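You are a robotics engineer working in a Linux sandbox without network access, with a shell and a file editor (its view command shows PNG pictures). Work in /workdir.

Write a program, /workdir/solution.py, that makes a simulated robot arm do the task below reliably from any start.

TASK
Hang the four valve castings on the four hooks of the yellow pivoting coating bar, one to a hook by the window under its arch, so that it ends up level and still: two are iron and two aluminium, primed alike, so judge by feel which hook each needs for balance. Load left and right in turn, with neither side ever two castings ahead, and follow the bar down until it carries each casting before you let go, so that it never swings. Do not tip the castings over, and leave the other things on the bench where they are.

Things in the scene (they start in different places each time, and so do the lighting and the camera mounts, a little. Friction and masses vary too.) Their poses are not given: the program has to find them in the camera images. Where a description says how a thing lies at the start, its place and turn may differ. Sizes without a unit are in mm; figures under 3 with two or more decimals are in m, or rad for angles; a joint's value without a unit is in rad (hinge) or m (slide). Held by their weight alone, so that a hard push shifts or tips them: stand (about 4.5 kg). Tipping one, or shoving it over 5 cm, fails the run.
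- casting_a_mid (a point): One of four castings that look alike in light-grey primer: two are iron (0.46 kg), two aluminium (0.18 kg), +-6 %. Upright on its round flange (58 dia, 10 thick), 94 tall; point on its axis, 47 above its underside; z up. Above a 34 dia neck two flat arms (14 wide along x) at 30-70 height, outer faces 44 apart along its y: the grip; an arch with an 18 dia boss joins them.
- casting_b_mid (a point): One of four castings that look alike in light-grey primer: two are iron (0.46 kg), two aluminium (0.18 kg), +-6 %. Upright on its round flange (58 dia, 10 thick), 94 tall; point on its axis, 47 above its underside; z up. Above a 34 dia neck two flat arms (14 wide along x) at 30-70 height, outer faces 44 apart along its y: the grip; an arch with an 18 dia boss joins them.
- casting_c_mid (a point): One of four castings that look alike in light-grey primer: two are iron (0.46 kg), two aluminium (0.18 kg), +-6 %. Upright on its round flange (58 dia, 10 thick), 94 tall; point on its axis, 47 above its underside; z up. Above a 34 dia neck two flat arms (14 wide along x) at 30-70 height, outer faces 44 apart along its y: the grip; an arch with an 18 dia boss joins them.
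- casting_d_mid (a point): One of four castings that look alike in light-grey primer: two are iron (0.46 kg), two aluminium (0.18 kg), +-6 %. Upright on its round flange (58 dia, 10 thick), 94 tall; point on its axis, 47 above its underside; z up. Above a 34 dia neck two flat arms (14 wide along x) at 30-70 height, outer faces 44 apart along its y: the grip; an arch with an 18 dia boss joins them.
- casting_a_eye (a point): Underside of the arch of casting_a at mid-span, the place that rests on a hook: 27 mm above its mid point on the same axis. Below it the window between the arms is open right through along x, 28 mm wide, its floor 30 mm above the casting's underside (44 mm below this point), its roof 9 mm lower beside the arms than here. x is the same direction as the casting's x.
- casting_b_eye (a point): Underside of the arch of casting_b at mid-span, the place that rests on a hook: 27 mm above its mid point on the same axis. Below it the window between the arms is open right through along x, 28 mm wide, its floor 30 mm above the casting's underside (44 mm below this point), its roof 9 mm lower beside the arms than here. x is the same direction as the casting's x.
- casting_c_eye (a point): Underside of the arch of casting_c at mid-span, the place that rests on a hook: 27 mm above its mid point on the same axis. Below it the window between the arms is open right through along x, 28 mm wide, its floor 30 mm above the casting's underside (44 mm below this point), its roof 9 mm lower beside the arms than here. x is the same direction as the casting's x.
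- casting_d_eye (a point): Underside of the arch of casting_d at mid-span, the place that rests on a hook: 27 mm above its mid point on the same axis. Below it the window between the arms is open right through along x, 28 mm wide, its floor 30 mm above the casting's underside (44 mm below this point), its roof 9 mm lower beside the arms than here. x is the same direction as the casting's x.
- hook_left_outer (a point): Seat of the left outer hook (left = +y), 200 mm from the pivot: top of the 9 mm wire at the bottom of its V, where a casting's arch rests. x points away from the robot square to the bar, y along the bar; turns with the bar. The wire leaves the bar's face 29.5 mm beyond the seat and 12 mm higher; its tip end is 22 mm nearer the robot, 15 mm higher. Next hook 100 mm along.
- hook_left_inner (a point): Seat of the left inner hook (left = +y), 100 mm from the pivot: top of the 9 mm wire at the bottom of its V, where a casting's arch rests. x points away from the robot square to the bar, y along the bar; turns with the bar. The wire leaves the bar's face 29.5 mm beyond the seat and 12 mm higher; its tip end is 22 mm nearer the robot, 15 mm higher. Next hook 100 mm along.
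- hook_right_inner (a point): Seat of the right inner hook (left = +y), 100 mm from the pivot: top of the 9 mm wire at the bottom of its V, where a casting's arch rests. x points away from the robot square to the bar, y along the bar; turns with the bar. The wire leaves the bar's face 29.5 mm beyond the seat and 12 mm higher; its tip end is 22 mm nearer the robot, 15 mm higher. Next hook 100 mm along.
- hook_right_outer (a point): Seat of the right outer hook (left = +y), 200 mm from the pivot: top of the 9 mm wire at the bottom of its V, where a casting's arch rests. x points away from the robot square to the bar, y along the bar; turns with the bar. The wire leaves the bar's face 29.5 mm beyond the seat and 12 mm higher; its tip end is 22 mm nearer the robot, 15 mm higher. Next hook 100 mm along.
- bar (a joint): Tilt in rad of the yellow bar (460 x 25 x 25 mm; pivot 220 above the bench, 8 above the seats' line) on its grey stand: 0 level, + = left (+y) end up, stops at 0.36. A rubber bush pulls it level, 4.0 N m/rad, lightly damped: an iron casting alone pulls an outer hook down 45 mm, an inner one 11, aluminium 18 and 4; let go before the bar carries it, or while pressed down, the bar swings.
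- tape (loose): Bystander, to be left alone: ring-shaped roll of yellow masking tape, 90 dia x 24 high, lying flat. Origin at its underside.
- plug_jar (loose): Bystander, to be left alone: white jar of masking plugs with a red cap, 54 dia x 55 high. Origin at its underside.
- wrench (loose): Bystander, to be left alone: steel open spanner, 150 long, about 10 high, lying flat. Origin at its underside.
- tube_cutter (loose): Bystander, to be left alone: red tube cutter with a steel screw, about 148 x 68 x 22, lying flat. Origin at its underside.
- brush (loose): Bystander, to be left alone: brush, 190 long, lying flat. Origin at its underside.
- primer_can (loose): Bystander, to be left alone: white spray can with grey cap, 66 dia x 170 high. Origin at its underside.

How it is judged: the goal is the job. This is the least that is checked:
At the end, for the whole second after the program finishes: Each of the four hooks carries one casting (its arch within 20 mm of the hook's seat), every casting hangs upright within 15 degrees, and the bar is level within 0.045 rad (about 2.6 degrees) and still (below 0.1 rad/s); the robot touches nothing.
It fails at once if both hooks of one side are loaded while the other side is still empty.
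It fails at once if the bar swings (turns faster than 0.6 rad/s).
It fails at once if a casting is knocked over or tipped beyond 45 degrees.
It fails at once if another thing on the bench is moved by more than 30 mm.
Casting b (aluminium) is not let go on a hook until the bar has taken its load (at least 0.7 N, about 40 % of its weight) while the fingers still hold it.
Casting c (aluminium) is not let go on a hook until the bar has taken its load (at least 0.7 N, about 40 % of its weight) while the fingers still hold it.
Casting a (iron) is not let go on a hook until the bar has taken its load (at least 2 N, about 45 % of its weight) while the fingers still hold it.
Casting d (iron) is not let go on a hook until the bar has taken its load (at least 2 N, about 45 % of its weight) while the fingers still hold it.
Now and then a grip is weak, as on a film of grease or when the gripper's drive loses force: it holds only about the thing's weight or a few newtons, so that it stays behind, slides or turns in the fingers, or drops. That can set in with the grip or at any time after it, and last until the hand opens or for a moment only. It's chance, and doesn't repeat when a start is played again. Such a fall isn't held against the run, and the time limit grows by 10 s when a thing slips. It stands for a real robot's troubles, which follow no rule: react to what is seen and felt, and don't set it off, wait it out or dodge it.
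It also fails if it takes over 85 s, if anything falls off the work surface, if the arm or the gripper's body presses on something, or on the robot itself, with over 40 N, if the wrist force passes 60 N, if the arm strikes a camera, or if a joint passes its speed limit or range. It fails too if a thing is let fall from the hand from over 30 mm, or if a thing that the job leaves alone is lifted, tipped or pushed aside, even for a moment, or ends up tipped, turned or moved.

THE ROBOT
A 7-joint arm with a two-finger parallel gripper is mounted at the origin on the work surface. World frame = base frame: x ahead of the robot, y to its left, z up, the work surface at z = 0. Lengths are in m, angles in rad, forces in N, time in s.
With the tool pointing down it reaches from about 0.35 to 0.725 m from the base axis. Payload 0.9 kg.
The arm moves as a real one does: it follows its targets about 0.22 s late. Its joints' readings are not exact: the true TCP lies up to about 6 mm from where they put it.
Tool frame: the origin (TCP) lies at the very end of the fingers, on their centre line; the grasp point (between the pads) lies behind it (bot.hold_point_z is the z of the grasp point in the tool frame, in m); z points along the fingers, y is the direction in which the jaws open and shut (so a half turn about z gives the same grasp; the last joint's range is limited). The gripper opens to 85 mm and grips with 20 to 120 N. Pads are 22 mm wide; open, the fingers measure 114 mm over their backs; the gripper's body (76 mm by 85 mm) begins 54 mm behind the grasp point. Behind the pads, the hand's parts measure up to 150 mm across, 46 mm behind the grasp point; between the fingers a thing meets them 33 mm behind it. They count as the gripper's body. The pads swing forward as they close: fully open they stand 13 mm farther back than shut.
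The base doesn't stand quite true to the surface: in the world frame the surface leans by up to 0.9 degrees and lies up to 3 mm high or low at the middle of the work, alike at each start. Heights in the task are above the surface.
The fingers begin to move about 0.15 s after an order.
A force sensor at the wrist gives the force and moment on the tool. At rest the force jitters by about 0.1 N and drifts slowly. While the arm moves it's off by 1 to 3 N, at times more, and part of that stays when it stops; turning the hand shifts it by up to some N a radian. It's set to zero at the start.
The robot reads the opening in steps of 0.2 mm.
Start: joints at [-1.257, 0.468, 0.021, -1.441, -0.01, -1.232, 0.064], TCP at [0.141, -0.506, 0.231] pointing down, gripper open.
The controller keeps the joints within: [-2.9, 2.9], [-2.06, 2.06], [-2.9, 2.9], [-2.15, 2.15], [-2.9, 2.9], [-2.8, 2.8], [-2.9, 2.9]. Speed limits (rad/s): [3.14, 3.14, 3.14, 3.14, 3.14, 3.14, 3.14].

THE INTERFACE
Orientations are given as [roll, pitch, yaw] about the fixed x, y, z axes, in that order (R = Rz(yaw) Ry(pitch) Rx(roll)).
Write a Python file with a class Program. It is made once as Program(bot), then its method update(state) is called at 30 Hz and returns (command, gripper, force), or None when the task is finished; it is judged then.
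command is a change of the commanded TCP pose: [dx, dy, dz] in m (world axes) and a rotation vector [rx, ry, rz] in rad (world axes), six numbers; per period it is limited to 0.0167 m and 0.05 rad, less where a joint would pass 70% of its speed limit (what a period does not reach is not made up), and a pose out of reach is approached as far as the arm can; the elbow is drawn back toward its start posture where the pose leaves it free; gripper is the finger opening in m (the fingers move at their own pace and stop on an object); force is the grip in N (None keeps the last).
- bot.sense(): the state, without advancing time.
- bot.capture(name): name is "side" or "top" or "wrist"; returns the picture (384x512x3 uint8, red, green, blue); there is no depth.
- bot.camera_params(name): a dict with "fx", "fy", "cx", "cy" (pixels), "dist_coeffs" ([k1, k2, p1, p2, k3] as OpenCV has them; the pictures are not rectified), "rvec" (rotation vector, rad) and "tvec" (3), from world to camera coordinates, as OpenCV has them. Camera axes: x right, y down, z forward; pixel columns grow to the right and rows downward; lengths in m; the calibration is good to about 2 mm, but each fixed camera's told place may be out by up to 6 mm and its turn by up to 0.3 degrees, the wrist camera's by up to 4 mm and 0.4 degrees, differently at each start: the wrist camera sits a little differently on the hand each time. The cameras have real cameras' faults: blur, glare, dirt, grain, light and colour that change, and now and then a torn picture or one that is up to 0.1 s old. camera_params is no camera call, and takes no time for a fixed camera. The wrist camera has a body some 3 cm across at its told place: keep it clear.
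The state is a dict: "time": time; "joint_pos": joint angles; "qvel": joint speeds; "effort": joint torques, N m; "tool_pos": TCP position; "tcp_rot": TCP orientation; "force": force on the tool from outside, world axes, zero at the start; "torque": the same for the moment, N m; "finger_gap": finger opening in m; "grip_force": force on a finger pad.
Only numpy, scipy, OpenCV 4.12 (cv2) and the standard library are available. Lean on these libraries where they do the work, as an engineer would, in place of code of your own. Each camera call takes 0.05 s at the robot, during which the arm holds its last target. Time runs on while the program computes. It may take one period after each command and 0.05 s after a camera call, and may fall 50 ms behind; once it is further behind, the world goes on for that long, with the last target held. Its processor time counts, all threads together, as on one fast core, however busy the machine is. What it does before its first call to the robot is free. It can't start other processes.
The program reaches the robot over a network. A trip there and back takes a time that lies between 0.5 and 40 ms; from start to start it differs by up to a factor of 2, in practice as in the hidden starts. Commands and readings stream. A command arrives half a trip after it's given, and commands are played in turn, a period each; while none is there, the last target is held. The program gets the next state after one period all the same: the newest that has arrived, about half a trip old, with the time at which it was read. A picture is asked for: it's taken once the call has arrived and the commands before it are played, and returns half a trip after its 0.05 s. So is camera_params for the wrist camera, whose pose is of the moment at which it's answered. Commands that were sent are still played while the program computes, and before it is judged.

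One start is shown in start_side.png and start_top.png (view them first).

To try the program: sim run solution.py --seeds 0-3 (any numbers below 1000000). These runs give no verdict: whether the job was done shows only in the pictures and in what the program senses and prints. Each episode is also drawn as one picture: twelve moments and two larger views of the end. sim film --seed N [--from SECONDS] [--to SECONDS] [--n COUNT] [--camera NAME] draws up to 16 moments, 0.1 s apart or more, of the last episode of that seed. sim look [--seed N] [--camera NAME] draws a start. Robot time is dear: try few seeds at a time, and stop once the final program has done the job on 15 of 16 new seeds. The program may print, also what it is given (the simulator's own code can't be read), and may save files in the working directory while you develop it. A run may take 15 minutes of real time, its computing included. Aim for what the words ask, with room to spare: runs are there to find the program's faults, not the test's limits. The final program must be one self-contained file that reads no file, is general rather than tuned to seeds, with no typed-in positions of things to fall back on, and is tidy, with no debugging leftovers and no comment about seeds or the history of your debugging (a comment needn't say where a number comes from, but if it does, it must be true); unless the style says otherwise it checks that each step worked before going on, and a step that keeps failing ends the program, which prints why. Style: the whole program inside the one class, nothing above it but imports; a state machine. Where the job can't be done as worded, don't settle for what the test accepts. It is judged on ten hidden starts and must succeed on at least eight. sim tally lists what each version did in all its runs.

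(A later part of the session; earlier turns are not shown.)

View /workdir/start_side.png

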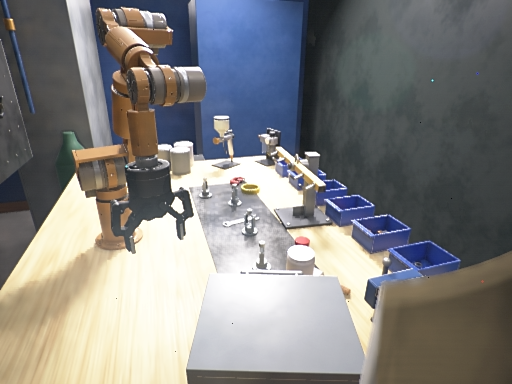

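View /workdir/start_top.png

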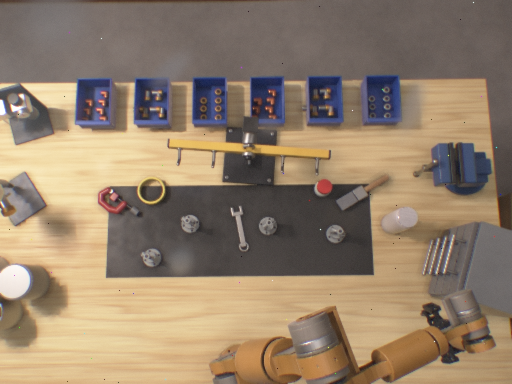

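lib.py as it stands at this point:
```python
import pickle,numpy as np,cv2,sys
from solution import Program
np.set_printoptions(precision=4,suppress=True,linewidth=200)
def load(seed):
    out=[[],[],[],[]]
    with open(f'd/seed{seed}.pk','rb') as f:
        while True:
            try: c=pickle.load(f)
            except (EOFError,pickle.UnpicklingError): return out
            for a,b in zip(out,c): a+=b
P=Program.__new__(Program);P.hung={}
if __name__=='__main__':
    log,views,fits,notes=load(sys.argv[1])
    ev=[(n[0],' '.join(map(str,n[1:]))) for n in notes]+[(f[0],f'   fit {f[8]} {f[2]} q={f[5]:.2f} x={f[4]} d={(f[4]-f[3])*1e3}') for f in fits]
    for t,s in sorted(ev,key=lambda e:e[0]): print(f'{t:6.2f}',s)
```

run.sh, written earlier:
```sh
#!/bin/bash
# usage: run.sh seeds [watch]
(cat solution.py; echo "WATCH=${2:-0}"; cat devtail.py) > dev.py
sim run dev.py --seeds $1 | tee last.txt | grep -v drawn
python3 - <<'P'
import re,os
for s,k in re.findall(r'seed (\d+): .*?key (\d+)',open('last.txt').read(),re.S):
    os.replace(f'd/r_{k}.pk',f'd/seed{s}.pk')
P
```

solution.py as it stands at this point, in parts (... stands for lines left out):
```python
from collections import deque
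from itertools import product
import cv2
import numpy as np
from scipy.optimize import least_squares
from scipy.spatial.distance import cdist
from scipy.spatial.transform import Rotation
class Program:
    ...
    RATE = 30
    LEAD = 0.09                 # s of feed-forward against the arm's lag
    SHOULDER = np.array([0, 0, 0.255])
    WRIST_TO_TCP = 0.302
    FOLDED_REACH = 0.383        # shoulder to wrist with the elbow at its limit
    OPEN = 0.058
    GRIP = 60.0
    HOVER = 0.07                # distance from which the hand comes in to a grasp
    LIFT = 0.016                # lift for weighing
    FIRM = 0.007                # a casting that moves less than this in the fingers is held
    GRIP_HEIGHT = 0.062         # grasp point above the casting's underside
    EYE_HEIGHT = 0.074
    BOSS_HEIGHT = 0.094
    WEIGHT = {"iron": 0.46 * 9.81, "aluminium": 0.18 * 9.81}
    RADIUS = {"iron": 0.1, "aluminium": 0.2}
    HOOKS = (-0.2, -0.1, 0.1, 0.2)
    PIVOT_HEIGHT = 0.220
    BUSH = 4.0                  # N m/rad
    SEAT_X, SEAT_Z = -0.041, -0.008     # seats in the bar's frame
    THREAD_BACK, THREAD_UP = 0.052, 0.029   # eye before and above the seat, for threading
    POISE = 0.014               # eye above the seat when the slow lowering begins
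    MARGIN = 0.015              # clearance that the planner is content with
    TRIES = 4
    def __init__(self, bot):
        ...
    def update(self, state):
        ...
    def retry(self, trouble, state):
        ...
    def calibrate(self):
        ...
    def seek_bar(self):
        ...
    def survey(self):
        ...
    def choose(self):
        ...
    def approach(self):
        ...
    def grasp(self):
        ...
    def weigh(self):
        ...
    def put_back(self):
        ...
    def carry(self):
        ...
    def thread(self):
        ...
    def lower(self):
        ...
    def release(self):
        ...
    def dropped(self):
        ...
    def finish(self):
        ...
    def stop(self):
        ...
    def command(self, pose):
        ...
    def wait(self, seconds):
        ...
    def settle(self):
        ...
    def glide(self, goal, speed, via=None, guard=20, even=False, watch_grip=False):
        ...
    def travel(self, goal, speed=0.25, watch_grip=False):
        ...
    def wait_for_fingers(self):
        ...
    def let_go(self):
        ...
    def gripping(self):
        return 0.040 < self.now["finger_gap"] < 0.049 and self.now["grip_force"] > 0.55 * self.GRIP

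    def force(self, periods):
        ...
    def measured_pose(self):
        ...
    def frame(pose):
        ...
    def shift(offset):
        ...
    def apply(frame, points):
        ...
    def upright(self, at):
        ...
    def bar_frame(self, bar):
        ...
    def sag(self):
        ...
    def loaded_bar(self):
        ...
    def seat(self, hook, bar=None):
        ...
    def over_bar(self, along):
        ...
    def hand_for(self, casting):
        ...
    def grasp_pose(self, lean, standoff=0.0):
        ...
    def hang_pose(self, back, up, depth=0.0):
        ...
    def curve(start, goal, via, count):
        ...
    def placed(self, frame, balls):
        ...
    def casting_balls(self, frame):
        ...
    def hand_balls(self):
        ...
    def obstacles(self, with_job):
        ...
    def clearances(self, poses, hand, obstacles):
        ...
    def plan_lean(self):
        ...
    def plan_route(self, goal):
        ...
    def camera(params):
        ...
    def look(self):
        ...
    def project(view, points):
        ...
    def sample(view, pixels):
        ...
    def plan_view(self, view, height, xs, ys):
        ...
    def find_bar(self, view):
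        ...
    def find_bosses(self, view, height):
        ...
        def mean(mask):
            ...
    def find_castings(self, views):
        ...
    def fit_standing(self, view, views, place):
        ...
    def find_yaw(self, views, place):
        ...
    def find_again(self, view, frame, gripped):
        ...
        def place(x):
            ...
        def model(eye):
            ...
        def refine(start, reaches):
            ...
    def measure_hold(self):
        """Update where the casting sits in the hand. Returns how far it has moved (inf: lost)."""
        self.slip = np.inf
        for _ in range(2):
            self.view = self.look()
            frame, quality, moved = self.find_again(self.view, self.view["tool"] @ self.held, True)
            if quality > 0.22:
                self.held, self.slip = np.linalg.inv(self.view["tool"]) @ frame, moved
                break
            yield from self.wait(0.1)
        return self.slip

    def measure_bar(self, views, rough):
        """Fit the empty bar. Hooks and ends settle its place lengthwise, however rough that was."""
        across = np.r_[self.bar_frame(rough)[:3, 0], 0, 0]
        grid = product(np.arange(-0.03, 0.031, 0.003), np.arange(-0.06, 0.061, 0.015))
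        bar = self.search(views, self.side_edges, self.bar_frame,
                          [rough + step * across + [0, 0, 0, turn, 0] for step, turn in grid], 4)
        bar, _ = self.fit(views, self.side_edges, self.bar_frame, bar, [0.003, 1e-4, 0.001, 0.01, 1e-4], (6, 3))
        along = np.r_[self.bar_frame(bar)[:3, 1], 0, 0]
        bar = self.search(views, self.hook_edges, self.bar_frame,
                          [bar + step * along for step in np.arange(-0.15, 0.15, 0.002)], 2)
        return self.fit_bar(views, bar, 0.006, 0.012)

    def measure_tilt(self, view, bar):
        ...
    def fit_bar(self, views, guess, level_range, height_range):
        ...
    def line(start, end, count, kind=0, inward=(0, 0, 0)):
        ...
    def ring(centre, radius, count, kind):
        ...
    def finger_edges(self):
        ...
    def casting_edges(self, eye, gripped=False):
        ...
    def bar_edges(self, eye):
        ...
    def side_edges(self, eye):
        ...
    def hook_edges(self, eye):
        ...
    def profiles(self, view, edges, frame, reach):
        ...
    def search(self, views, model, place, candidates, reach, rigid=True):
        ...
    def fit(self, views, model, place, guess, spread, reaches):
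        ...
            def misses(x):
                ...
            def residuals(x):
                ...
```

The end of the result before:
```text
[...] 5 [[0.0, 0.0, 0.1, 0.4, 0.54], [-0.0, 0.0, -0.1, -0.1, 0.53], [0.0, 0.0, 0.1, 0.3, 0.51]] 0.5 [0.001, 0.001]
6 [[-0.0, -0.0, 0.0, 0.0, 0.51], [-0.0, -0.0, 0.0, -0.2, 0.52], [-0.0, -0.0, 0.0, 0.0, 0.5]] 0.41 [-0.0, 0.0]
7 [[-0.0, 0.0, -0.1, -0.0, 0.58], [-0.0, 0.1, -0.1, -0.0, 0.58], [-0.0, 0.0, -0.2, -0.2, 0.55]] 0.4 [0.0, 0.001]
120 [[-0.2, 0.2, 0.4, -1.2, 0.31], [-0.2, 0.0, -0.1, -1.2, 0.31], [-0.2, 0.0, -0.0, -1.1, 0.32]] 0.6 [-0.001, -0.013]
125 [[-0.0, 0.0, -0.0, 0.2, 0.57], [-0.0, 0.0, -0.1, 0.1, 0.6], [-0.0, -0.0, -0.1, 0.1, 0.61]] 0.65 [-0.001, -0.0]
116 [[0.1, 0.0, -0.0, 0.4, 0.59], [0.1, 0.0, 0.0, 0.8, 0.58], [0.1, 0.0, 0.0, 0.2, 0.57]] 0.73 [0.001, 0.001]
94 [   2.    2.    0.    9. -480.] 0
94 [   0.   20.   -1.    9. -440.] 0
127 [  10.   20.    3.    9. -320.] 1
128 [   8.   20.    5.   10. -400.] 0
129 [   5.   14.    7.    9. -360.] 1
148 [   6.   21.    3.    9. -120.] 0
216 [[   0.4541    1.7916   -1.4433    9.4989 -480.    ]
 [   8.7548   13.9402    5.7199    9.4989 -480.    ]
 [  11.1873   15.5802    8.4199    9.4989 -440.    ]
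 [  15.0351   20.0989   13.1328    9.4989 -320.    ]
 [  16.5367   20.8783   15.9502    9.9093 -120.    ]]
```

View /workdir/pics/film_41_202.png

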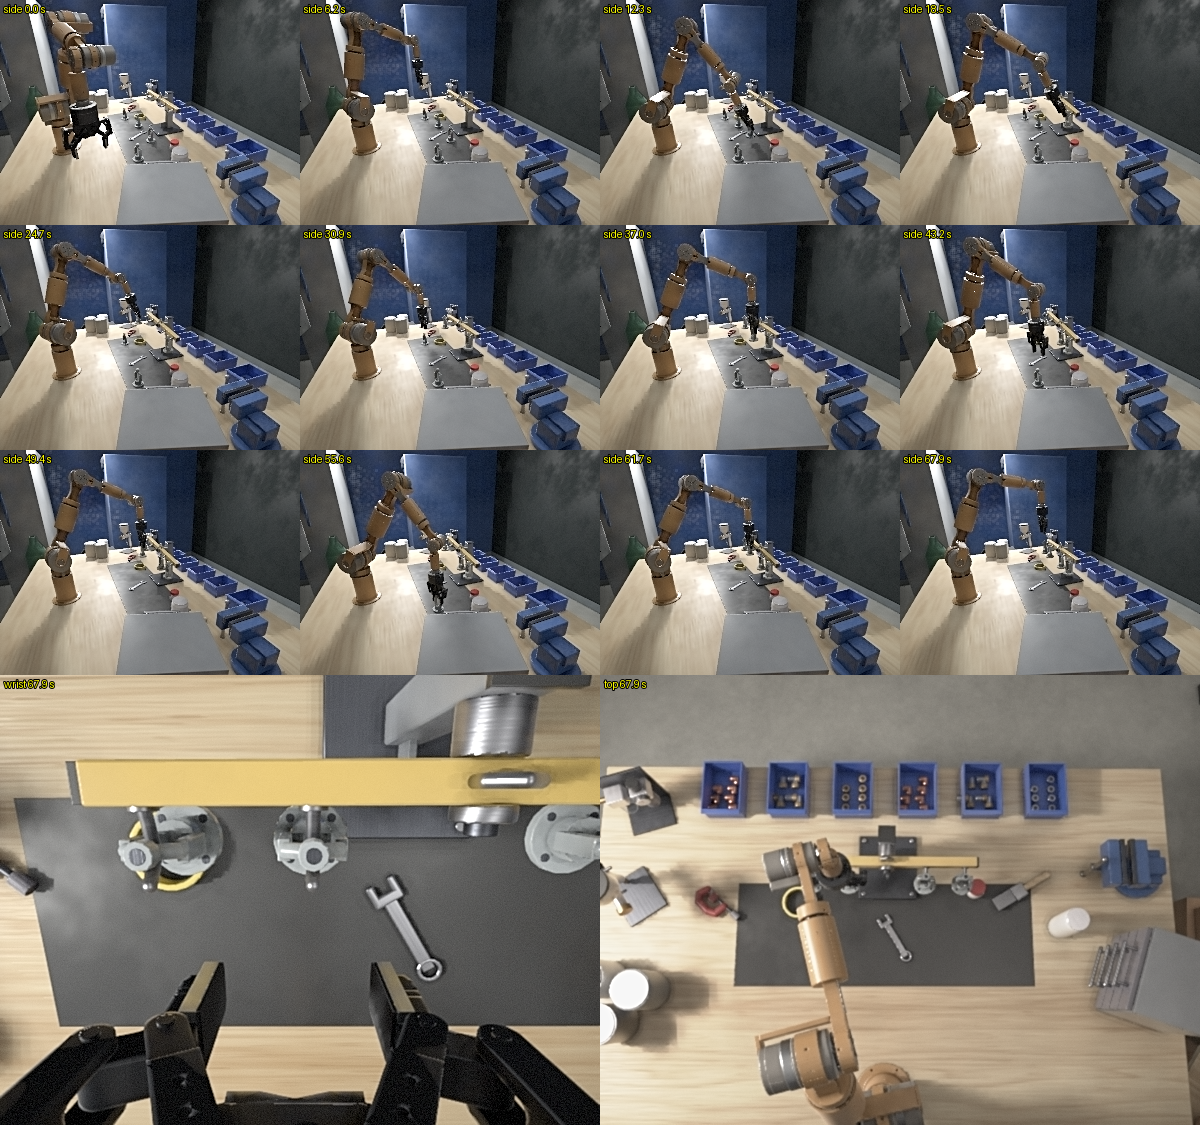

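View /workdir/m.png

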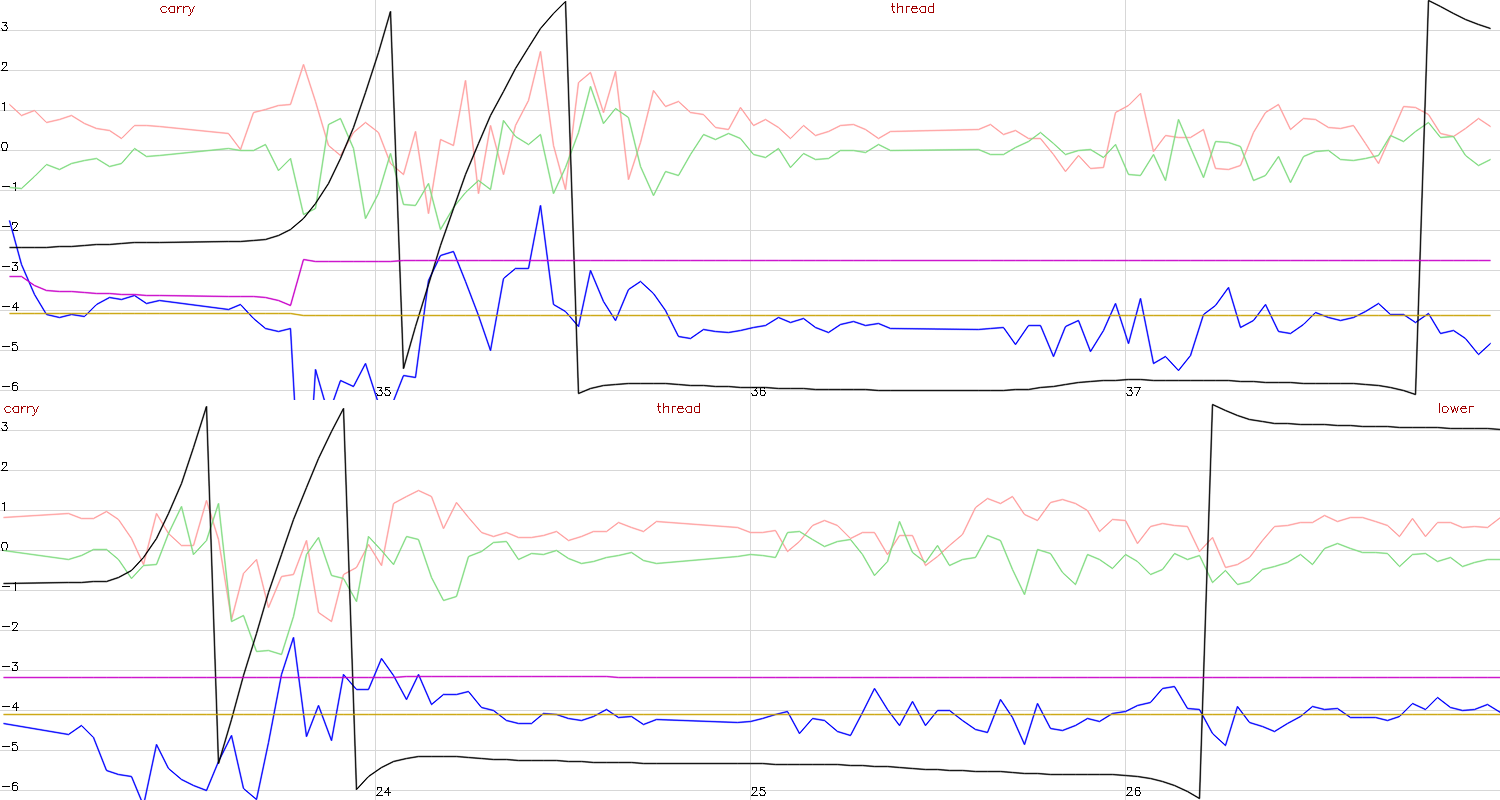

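```bash
cd /workdir; python3 - <<'E'
from lib import *
for seed in (11,0,200,201,202,203,204,205,5,6,7,120,125,116,4,1):
    log=load(seed)[0];G=np.array([l[0]['grip_force'] for l in log]);S=np.array([l[2] or '' for l in log]);t=np.array([l[0]['time'] for l in log])
    m=np.isin(S,['weigh','carry','thread','lower']);print(seed,np.percentile(G[m],[0,10,50]).round(),sorted(set(t[m&(G<57)].round().tolist())))
E
sed -i 's/> 0.55 \* self.GRIP/> 0.9 * self.GRIP/' solution.py; sed -n 1,375p solution.py; awk 'length>120{print FILENAME": "FNR}' solution.py
```

```text
11 [59. 61. 61.] []
0 [60. 61. 61.] []
200 [61. 61. 61.] []
201 [60. 61. 61.] []
202 [51. 61. 61.] [47.0]
203 [47. 61. 62.] [34.0, 35.0]
204 [59. 61. 61.] []
205 [59. 61. 61.] []
5 [ 3. 61. 61.] [41.0, 42.0]
6 [60. 61. 61.] []
7 [ 5. 61. 61.] [11.0, 12.0]
120 [ 5. 61. 61.] [42.0, 43.0, 53.0, 54.0]
125 [60. 61. 61.] []
116 [60. 61. 61.] []
4 [59. 61. 63.] []
1 [61. 61. 61.] []
from collections import deque
from itertools import product

import cv2
import numpy as np
from scipy.optimize import least_squares
from scipy.spatial.distance import cdist
from scipy.spatial.transform import Rotation


class Program:
    """Hangs four castings on the pivoting bar: iron inside, aluminium outside.

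    A state machine. Each state is a generator that yields one command a period and
    returns the name of the next state:

        calibrate > survey > choose > approach > grasp > weigh > carry > thread
        > lower > release > choose ... > finish        (put_back and stop on the side)

    Conventions: a hand pose is [x, y, z, roll, pitch, yaw]; a frame is a 4x4 matrix; the
    bar is [x, y, z, yaw, tilt] of its pivot; a standing casting is [x, y, z, yaw] of its
    underside; a hook is named by its place along the bar. Shape models are typed in mm.
    """

    RATE = 30
    LEAD = 0.09                 # s of feed-forward against the arm's lag
    SHOULDER = np.array([0, 0, 0.255])
    WRIST_TO_TCP = 0.302
    FOLDED_REACH = 0.383        # shoulder to wrist with the elbow at its limit

    OPEN = 0.058
    GRIP = 60.0
    HOVER = 0.07                # distance from which the hand comes in to a grasp
    LIFT = 0.016                # lift for weighing
    FIRM = 0.007                # a casting that moves less than this in the fingers is held
    GRIP_HEIGHT = 0.062         # grasp point above the casting's underside
    EYE_HEIGHT = 0.074
    BOSS_HEIGHT = 0.094
    WEIGHT = {"iron": 0.46 * 9.81, "aluminium": 0.18 * 9.81}
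    RADIUS = {"iron": 0.1, "aluminium": 0.2}

    HOOKS = (-0.2, -0.1, 0.1, 0.2)
    PIVOT_HEIGHT = 0.220
    BUSH = 4.0                  # N m/rad
    SEAT_X, SEAT_Z = -0.041, -0.008     # seats in the bar's frame
    THREAD_BACK, THREAD_UP = 0.052, 0.029   # eye before and above the seat, for threading
    POISE = 0.014               # eye above the seat when the slow lowering begins

    MARGIN = 0.015              # clearance that the planner is content with
    TRIES = 4

    def __init__(self, bot):
        self.bot = bot
        self.now = bot.sense()
        self.history = deque([self.now], maxlen=15)
        self.pose = self.measured_pose()
        self.opening = 0.085
        self.mount = None       # wrist camera in the tool frame
        self.lens = None
        self.bar = None
        self.level = {}         # tilt that the empty bar shows, seen over either half
        self.standing = []      # castings on the bench: {"at": pose, "metal": name or None}
        self.hung = {}          # hook -> weight
        self.side = 0           # side that is loaded next: +1 left, -1 right, 0 either
        self.job = None         # casting in work
        self.lean = 0.0         # lean of the hand for that casting
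        self.held = None        # its frame in the tool frame
        self.hook = None
        self.seen_bar = None    # the bar as seen from close to that hook
        self.view = None        # last picture of the held casting
        self.slip = 0.0         # how far that picture showed it to have moved
        self.tare = 0.0         # upward force with the hand empty
        self.free = None        # force with the casting hanging free in the hand
        self.weight = 0.0
        self.setbacks = {}
        self.reason = ""
        self.states = {state.__name__: state for state in (
            self.calibrate, self.seek_bar, self.survey, self.choose, self.approach, self.grasp, self.weigh,
            self.put_back, self.carry, self.thread, self.lower, self.release, self.dropped,
            self.finish, self.stop)}
        self.state = "calibrate"
        self.step = self.calibrate()

    def update(self, state):
        self.now = state
        self.history.append(state)
        while self.state is not None:
            try:
                return next(self.step)
            except StopIteration as end:
                self.state = end.value
                if self.state is not None:
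                    self.step = self.states[self.state]()
        return None

    def retry(self, trouble, state):
        """Name of the state that mends the trouble, or "stop" if it keeps coming back."""
        self.setbacks[trouble] = self.setbacks.get(trouble, 0) + 1
        print(f"{self.now['time']:.1f} s: {trouble}")
        if self.setbacks[trouble] < self.TRIES:
            return state
        self.reason = trouble
        return "stop"

    # ------------------------------------------------------------------ states

    def calibrate(self):
        """Find the wrist camera's true place from the fingertips, and the bar from above."""
        yield from self.wait(0.1)
        self.lens = self.camera(self.bot.camera_params("wrist"))
        tool = self.frame(self.pose)
        self.mount = np.linalg.inv(tool) @ self.lens["frame"]
        view = self.look()
        edges = self.finger_edges()
        shift, quality = self.fit([view], lambda eye: edges, lambda x: view["tool"] @ self.shift(x),
                                  np.zeros(3), [0.004] * 3, (16, 8, 3, 2))
        if quality < 0.45:
            return self.retry("fingertips not recognised", "calibrate")
        self.mount[:3, 3] -= shift
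        self.bar = self.find_bar({**self.camera(self.bot.camera_params("top")),
                                  "image": self.bot.capture("top").astype(np.float32)})
        return "survey" if self.bar is not None else self.retry("no bar in the top picture", "seek_bar")

    def seek_bar(self):
        """Look for the bar from high up with the wrist camera."""
        yield from self.glide([0.48, 0, 0.46, np.pi, -0.3, 0], speed=0.3)
        yield from self.settle()
        self.bar = self.find_bar(self.look())
        return "survey" if self.bar is not None else self.retry("bar not found", "seek_bar")

    def survey(self):
        """Look along the bench with the wrist camera: measure the bar, find the castings."""
        again = sum(self.setbacks.values()) % 3
        side = 1 if self.pose[1] > 0 else -1
        stops = [np.array([self.FOLDED_REACH + 0.015 * again, end * (0.24 + 0.03 * again), 0.27, np.pi, 0, 0])
                 for end in (side, -side)]
        stops[1:1] = [self.over_bar(half * 0.11) for half in (side, -side)]
        self.opening = 0.085
        views = []
        for pose in stops:
            yield from self.travel(pose, speed=0.35)
            yield from self.settle()
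            views.append(self.look())
        if not self.hung:
            rough = self.bar
            self.bar, quality = self.measure_bar(views[1:3], rough)
            if quality < 0.25:
                return self.retry("bar not recognised", "seek_bar")
            if np.linalg.norm(self.bar[:2] - rough[:2]) > 0.05:
                return self.retry("bar not where it was seen", "survey")
            self.level = {half: self.measure_tilt(view, self.bar)[0] for half, view in zip((side, -side), views[1:3])}
        known, self.standing = self.standing, self.find_castings(views)
        for new, old in product(self.standing, known):
            if np.linalg.norm(new["at"][:2] - old["at"][:2]) < 0.01:
                new["metal"] = old["metal"]
        if len(self.standing) + len(self.hung) < 4:
            return self.retry("not all castings found upright", "survey")
        return "choose"

    def choose(self):
        """Take the casting nearest the hooks first, before hung ones crowd it."""
        yield from ()
        if len(self.hung) == 4:
            return "finish"
        fitting = [c for c in self.standing
                   if c["metal"] is None or self.side * self.RADIUS[c["metal"]] not in self.hung]
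        if not fitting:
            for casting in self.standing:
                casting["metal"] = None
            return self.retry("weights do not make two pairs", "choose")
        seats = [self.seat(hook)[:2] for hook in self.HOOKS]
        self.job = min(fitting, key=lambda c: cdist([c["at"][:2]], seats).min())
        return "approach"

    def approach(self):
        """Hover over the casting with the hand leaning clear of the hooks, and measure it."""
        self.lean, clearance = self.plan_lean()
        if clearance < -0.004:
            self.reason = "no room for the hand between a casting and the bar"
            return "stop"
        self.opening = self.OPEN
        if not (yield from self.travel(self.grasp_pose(self.lean, self.HOVER))):
            return self.retry("hand met something on its way", "survey")
        yield from self.settle()
        for _ in range(2):
            view, expected = self.look(), self.job["at"]
            at, quality = self.fit([view], self.casting_edges, self.upright, expected,
                                   [0.005, 0.005, 0.001, 0.1], (7, 4, 2))
            if quality > 0.3:
                self.job["at"] = at
                return "grasp"
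            for _, place in self.find_bosses(view, expected[2] + self.BOSS_HEIGHT):
                if np.linalg.norm(place - expected[:2]) < 0.04:
                    at, quality = self.fit_standing(view, [view], [*place, expected[2]])
                    if quality > 0.27:
                        self.job["at"] = at
                        if np.linalg.norm(at[:2] - expected[:2]) < 0.004 and abs(at[3] - expected[3]) < 0.15:
                            return "grasp"
                        return self.retry("casting not quite where it was seen", "approach")
        return self.retry("casting not where it was seen", "survey")

    def grasp(self):
        hover = self.pose.copy()
        free = yield from self.glide(self.grasp_pose(self.lean), speed=0.12, guard=10)
        if free:
            yield from self.settle()
            yield from self.wait(0.1)
            self.opening = 0.0
            yield from self.wait(0.13)
            self.tare = self.force(7)[2]
            yield from self.wait_for_fingers()
            if 0.040 < self.now["finger_gap"] < 0.049:
                self.held = np.linalg.inv(self.frame(self.pose)) @ self.upright(self.job["at"])
                return "weigh"
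            yield from self.let_go()
        yield from self.glide(hover, speed=0.12)
        return self.retry("grasp missed", "approach")

    def weigh(self):
        """Lift the casting just clear, feel its weight and give it a hook."""
        yield from self.glide(self.pose + [0, 0, self.LIFT, 0, 0, 0], speed=0.03, watch_grip=True)
        yield from self.settle()
        yield from self.wait(0.3)
        weight = self.tare - self.force(9)[2]
        slip = yield from self.measure_hold()
        if slip > self.FIRM or not self.gripping():
            return self.retry("weak grip", "put_back")
        metal = min(self.WEIGHT, key=lambda name: abs(self.WEIGHT[name] - weight))
        if abs(weight - self.WEIGHT[metal]) > 0.9:
            return self.retry("weight unclear", "put_back")
        print(f"{self.now['time']:.1f} s: {weight:.2f} N, {metal}")
        self.job["metal"] = metal
        self.weight = (weight + self.WEIGHT[metal]) / 2
        if not self.hung:
            self.side = 1 if self.job["at"][1] > self.bar[1] else -1
        self.hook = self.side * self.RADIUS[metal]
        return "put_back" if self.hook in self.hung else "carry"

    def put_back(self):
        """Stand the casting where it was taken from, feeling for the bench, and let go."""
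        above = self.hand_for(self.upright(self.job["at"])) + [0, 0, 0.032, 0, 0, 0]
        if self.pose[2] > above[2]:
            yield from self.travel(above, speed=0.3)
            yield from self.settle()
            yield from self.measure_hold()
        if self.now["finger_gap"] < 0.01:
            return "dropped"
        down = self.hand_for(self.upright(self.job["at"]))
        if down[2] + 0.006 < self.pose[2] and np.isfinite(self.slip):
            yield from self.glide(down + [0, 0, 0.006, 0, 0, 0], speed=0.03)
            yield from self.wait(0.2)
        before = self.force(5)[2]
        while self.pose[2] > down[2] - 0.008 and self.force(2)[2] - before < 2.5:
            if not self.gripping() and self.pose[2] < down[2] - 0.002:
                break
            yield self.command(self.pose - [0, 0, 0.008 / self.RATE, 0, 0, 0])
        yield from self.let_go()
        self.held = None
        yield from self.glide(self.grasp_pose(self.lean, self.HOVER), speed=0.15)
        return "choose"

    def carry(self):
        """Bring the window in front of the hook; measure hook and casting in one picture."""
        self.seen_bar = self.loaded_bar()
        arrived = yield from self.travel(self.hang_pose(self.THREAD_BACK, self.THREAD_UP), watch_grip=True)
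        if arrived:
            yield from self.settle()
            yield from self.wait(0.2)
        if self.now["finger_gap"] < 0.01:
            return "dropped"
        if not self.gripping():
            return self.retry("weak grip", "put_back")
        if not arrived:
            slip = yield from self.measure_hold()
            return self.retry("carry interrupted", "carry" if slip < 0.015 else "put_back")
        self.free = self.force(6)
        if (yield from self.measure_hold()) > 0.015:
            return self.retry("casting slid in the fingers", "put_back")
        bar, quality = self.fit_bar([self.view], self.seen_bar, 0.005, 0.001)
        if quality < 0.2:
            return self.retry("hook not recognised", "carry")
        self.seen_bar = bar
        return "thread"

    def thread(self):
        """Pass the window over the hook's tip."""
        start = self.hang_pose(self.THREAD_BACK, self.THREAD_UP)
        goal = self.hang_pose(0, self.THREAD_UP - 0.002)
        if np.linalg.norm(start[:3] - self.pose[:3]) > 0.005:
            yield from self.glide(start, speed=0.05)
        if not (yield from self.glide(goal, via=(start, goal), speed=0.06, guard=5)):
            yield from self.glide(start, speed=0.05)
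            return self.retry("hook missed the window", "carry")
        yield from self.glide(self.hang_pose(0, self.POISE), speed=0.03)
        yield from self.wait(0.55)
        if abs(self.force(8)[2] - self.free[2]) < 0.7:
            self.free = self.force(8)
        return "lower"

    def lower(self):
        """Follow the bar down, yielding sideways into the seat, until it carries the casting."""
        stiffness = self.BUSH / self.hook ** 2
        sink = self.weight / stiffness
        fastest = 0.13 * abs(self.hook)
        tolerance = 0.045 / abs(self.hook)
        depths = deque([-self.POISE] * 9, maxlen=9)      # commands that the force does not show yet
        aside, steady = np.zeros(6), 0
        deadline = self.now["time"] + 6
        while self.now["time"] < deadline and depths[-1] < sink + 0.015:
            load = self.force(4) - self.free
            missing = self.weight - load[2]
            depth = depths[-1]
            foreseen = missing - stiffness * (depth - depths[0]) * (load[2] > 0.3 * self.weight)
            if abs(foreseen) > 0.4 * tolerance:
                depth += np.clip(3.0 * foreseen / stiffness, -fastest, fastest) / self.RATE
            if load[2] > 0.3 * self.weight and missing > tolerance:
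                aside[:2] += 0.0025 * np.clip(load[:2] / self.weight, -1, 1) / self.RATE
            depths.append(depth)
            yield self.command(self.hang_pose(0, max(-depth, 0), max(depth, 0)) + aside)
            steady = steady + 1 if abs(missing) < tolerance else 0
            if steady >= 9:
                return "release"
        if abs(missing) < 2 * tolerance:
            return "release"
        yield from self.glide(self.hang_pose(0, self.THREAD_UP), speed=fastest, even=True)
        yield from self.glide(self.hang_pose(self.THREAD_BACK, self.THREAD_UP), speed=0.05, guard=5)
        return self.retry("the bar does not take the weight", "carry")

    def release(self):
        """Open, back away, and see that the casting hangs on the hook."""
        left_at = self.frame(self.measured_pose()) @ self.held
        carrying = self.seen_bar - [0, 0, 0, 0, self.hook * self.weight / self.BUSH]
        seated = self.upright([*self.seat(self.hook, carrying) + [0, 0, 0.003 - self.EYE_HEIGHT], self.bar[3]])
        yield from self.let_go()
        yield from self.wait(0.15)
        self.standing = [c for c in self.standing if c is not self.job]
        self.held = None
        away = self.bar_frame(self.bar)[:3, :3] @ [-0.04, 0, 0.025]
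        yield from self.glide(self.pose + [*away, 0, 0, 0], speed=0.1)
        yield from self.settle()
        for frame in (left_at, seated) * 2:
            if self.find_again(self.look(), frame, False)[1] > 0.2:
                self.hung[self.hook] = self.weight
                self.side = -self.side
                self.setbacks.clear()
                return "choose"
            yield from self.wait(0.2)
        return self.retry("casting not seen on the hook", "survey")

    def dropped(self):
        yield from self.let_go()
        self.held = None
        return self.retry("casting dropped", "survey")

    def finish(self):
        """Watch the bar from above until it is level and still."""
        half = 1 if self.hook > 0 else -1
        yield from self.travel(self.over_bar(half * 0.11))
        yield from self.settle()
        tilts = deque(maxlen=8)
        for _ in range(40):
            tilt, quality = self.measure_tilt(self.look(), self.loaded_bar())
            yield from self.wait(0.03)
            if quality > 0.2:
                tilts.append(tilt - self.level[half])
            if len(tilts) == tilts.maxlen and np.std(tilts) < 0.003:
                break
        else:
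            self.reason = "the bar was not seen to come to rest"
            return "stop"
        if abs(np.mean(tilts)) > 0.045:
            self.reason = f"the bar is {np.mean(tilts):.3f} rad off level"
            return "stop"
        print(f"{self.now['time']:.1f} s: four castings hung, bar still at {np.mean(tilts):.3f} rad")
        return None
```

```bash
cd /workdir; python3 - <<'E'
s=open('solution.py').read()
def rep(a,b):
    global s
    assert a in s,a
    s=s.replace(a,b)
def sub(a,b,new):
    global s
    i=s.index(a); j=s.index(b,i); s=s[:i]+new+s[j:]
rep('''        > lower > release > choose ... > finish        (put_back and stop on the side)
''','''        > lower > release > choose ... > finish

    put_back returns a casting that is gripped badly, or whose hook is not on the side that
    is due. seek_bar, check_bar and dropped mend other setbacks; stop gives up and says why.
''')
rep("self.over_bar(half * 0.11) for half in (side, -side)]","self.over_bar(half * (0.11 + 0.02 * again)) for half in (side, -side)]")
rep("            if quality < 0.25:\n                return self.retry(\"bar not recognised\"","            if quality < 0.2:\n                return self.retry(\"bar not recognised\"")
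rep('''            self.level = {half: self.measure_tilt(view, self.bar)[0] for half, view in zip((side, -side), views[1:3])}
''','''            for half, pose, view in zip((side, -side), stops[1:3], views[1:3]):
                self.lookouts[half] = (pose, self.measure_tilt(view, self.bar)[0])
''')
rep("        self.level = {}         # tilt that the empty bar shows, seen over either half\n","        self.lookouts = {}      # side -> hand pose over that half, tilt the empty bar shows from there\n")
rep('''            yield from self.settle()
            yield from self.measure_hold()
        if self.now["finger_gap"] < 0.01:
            return "dropped"
''','''            yield from self.settle()
        if self.now["finger_gap"] < 0.01:
            return "dropped"
        slip = yield from self.measure_hold()
''')
rep("np.isfinite(self.slip)","np.isfinite(slip)")
rep("        self.slip = 0.0         # how far that picture showed it to have moved\n","")
sub('''        self.slip = np.inf
''','''    def measure_bar(''','''        for _ in range(2):
            self.view = self.look()
            frame, quality, moved = self.find_again(self.view, self.view["tool"] @ self.held, True)
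            if quality > 0.2:
                self.held = np.linalg.inv(self.view["tool"]) @ frame
                return moved
            yield from self.wait(0.1)
        return np.inf

''')
rep('''        if quality < 0.2:
            return self.retry("hook not recognised", "carry")
        self.seen_bar = bar
''','''        if quality > 0.2:       # else the survey's measure stands, and threading checks it by touch
            self.seen_bar = bar
''')
sub('''        self.standing = [c for c in self.standing if c is not self.job]''','''    def dropped(''','''        self.standing = [c for c in self.standing if c is not self.job]
        self.hung[self.hook] = self.weight
        self.held = None
        away = self.bar_frame(self.bar)[:3, :3] @ [-0.04, 0, 0.025]
        yield from self.glide(self.pose + [*away, 0, 0, 0], speed=0.1)
        yield from self.settle()
        for frame in (left_at, seated):
            if self.find_again(self.look(), frame, False)[1] > 0.25:
                return self.change_sides()
            yield from self.wait(0.1)
        return self.retry("casting not seen on the hook", "check_bar")

    def check_bar(self):
        """Tell from the bar's tilt whether it carries the casting that was just let go."""
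        yield from self.travel(self.lookouts[self.side][0])
        yield from self.settle()
        relief = np.r_[0, 0, 0, 0, self.hook * self.weight / self.BUSH]
        lacking = self.search([self.look()], self.bar_edges, lambda k: self.bar_frame(self.loaded_bar() + k * relief),
                              np.linspace(-0.3, 1.3, 33), 2)
        if lacking < 0.5:
            return self.change_sides()
        del self.hung[self.hook]
        return self.retry("casting did not stay on the hook", "survey")

''')
rep('''    # ------------------------------------------------------------------ states
''','''    def change_sides(self):
        """A casting hangs: the other side is due."""
        self.side = -self.side
        self.setbacks.clear()
        return "choose"

    # ------------------------------------------------------------------ states
''')
rep('''        half = 1 if self.hook > 0 else -1
        yield from self.travel(self.over_bar(half * 0.11))
''','''        lookout, level = self.lookouts[-self.side]
        yield from self.travel(lookout)
''')
rep("tilt - self.level[half]","tilt - level")
rep("self.release, self.dropped,\n            self.finish, self.stop","self.release, self.check_bar,\n            self.dropped, self.finish, self.stop")
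rep('''    def grasp(self):
''','''    def grasp(self):
        """Come in along the fingers, note the empty hand's force and close on the arms."""
''')
rep('''    def dropped(self):
''','''    def dropped(self):
        """The hand is empty: look for the casting on the bench."""
''')
open('solution.py','w').write(s)
E
cp devtail.py devtail0.py; cat >> devtail.py <<'E'
    def find_bar(s,view):
        r=super().find_bar(view); print('find_bar',r)
        return r if 'tool' in view else None
    def find_again(s,view,frame,gripped):
        r=super().find_again(view,frame,gripped)
        return r if gripped or len(s.hung)>2 else (r[0],0,r[2])
E
./run.sh 206,207 9; mv devtail0.py devtail.py; sed -i 's/\]\[:-1\];sp=/][:9];sp=/' an.py; python3 an.py 206 207; awk 'length>120{print FILENAME": "FNR}' solution.py
```

```text
seed 206: ran (90.13 s, 2.18 s of it while the program computed)
  peaks (forces smoothed over 0.04 s; joint_speed as a share of its limit): {'wrist_N': 24.84, 'joint_speed': 0.35}
  printed:
    key 1799227874294827814
    find_bar [0.5878 0.0027 0.22   0.0524 0.    ]
    0.2 s: no bar in the top picture
    find_bar [ 0.5879 -0.0003  0.22    0.0524  0.    ]
    13.9 s: weak grip
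    19.5 s: 2.19 N, aluminium
    27.2 s: casting not seen on the hook
    33.1 s: 4.50 N, iron
    41.6 s: casting not seen on the hook
    48.1 s: 1.81 N, aluminium
    56.1 s: weak grip
    60.4 s: weak grip
    65.0 s: 4.65 N, iron
    78.2 s: 1.99 N, aluminium
    88.8 s: four castings hung, bar still at 0.001 rad
seed 207: ran (68.21 s, 1.72 s of it while the program computed)
  peaks (forces smoothed over 0.04 s; joint_speed as a share of its limit): {'wrist_N': 20.87, 'joint_speed': 0.54}
  printed:
    key 1799227874294742682
    find_bar [ 0.621 -0.042  0.22  -0.     0.   ]
    0.2 s: no bar in the top picture
    find_bar [ 0.621 -0.036  0.22  -0.     0.   ]
    15.0 s: 4.58 N, iron
    23.7 s: casting not seen on the hook
    29.4 s: 1.80 N, aluminium
    37.6 s: casting not seen on the hook
    43.8 s: 1.89 N, aluminium
    56.6 s: 4.34 N, iron
    66.9 s: four castings hung, bar still at 0.017 rad
2 run
seed 206 bar [0.5918 0.0015 0.2115 0.0613 0.0006] 0.54 lean [(0.16, 0.016), (0.16, 0.017), (0.04, 0.016), (0.0, 0.033), (0.0, 0.065), (0.0, 0.064), (0.0, 0.064), (0.0, 0.036)] route 0.0152
   cast q [0.58, 0.62, 0.58, 0.56, 0.55, 0.57, 0.65, 0.59] yaw [-0.35, -0.34, -0.26, 0.54, 0.04, 0.04, 0.03, 0.52] hold q [0.59, 0.57, 0.56, 0.46, 0.51, 0.51, 0.5, 0.46, 0.44, 0.6, 0.6, 0.58, 0.6, 0.47, 0.52, 0.45] fingers 0.93
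   hook +0.2 q 0.41 lower 1.6s end load [-0.4  -1.7   1.96] eye-seat [0.5 0.7 6. ] rel q [0.72, 0.74, 0.75, 0.72] ptp 0.018 rate 0.13
   hook -0.1 q 0.50 lower 2.5s end load [-0.55 -0.38  4.3 ] eye-seat [ 0.1 -0.3  2.4] rel q [0.56, 0.59, 0.61, 0.6] ptp 0.009 rate 0.06
   hook +0.1 q 0.53 lower 2.4s end load [-0.64 -1.03  4.32] eye-seat [-0.1  0.1  2.9] rel q [0.65, 0.62] ptp 0.011 rate 0.06
   hook -0.2 q 0.55 lower 1.7s end load [-0.46  0.45  2.05] eye-seat [ 0.  -0.7  6.3] rel q [0.47, 0.41] ptp 0.010 rate 0.05
seed 207 bar [ 0.6277 -0.0419  0.2114  0.0125  0.0005] 0.55 lean [(0.36, 0.016), (0.0, 0.035), (0.0, 0.07), (0.0, 0.101)] route 0.0148
   cast q [0.69, 0.55, 0.64, 0.55] yaw [-0.3, -0.06, 0.03, -0.0] hold q [0.7, 0.67, 0.49, 0.4, 0.58, 0.46, 0.5, 0.48] fingers 0.75
   hook -0.1 q 0.35 lower 3.0s end load [ 0.39 -0.8   4.51] eye-seat [ 0.6 -0.1  2.1] rel q [0.59, 0.57, 0.6, 0.59] ptp 0.010 rate 0.07
   hook +0.2 q 0.46 lower 2.2s end load [-0.4   0.71  1.83] eye-seat [0.7 0.2 1.8] rel q [0.52, 0.53, 0.53, 0.54] ptp 0.008 rate 0.04
   hook -0.2 q 0.41 lower 2.0s end load [-0.19  0.12  1.75] eye-seat [0.1 0.4 2.3] rel q [0.55, 0.58] ptp 0.010 rate 0.05
   hook +0.1 q 0.56 lower 2.6s end load [-1.04  1.75  4.32] eye-seat [ 0.2 -0.7  2.8] rel q [0.54, 0.6] ptp 0.017 rate 0.09
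```

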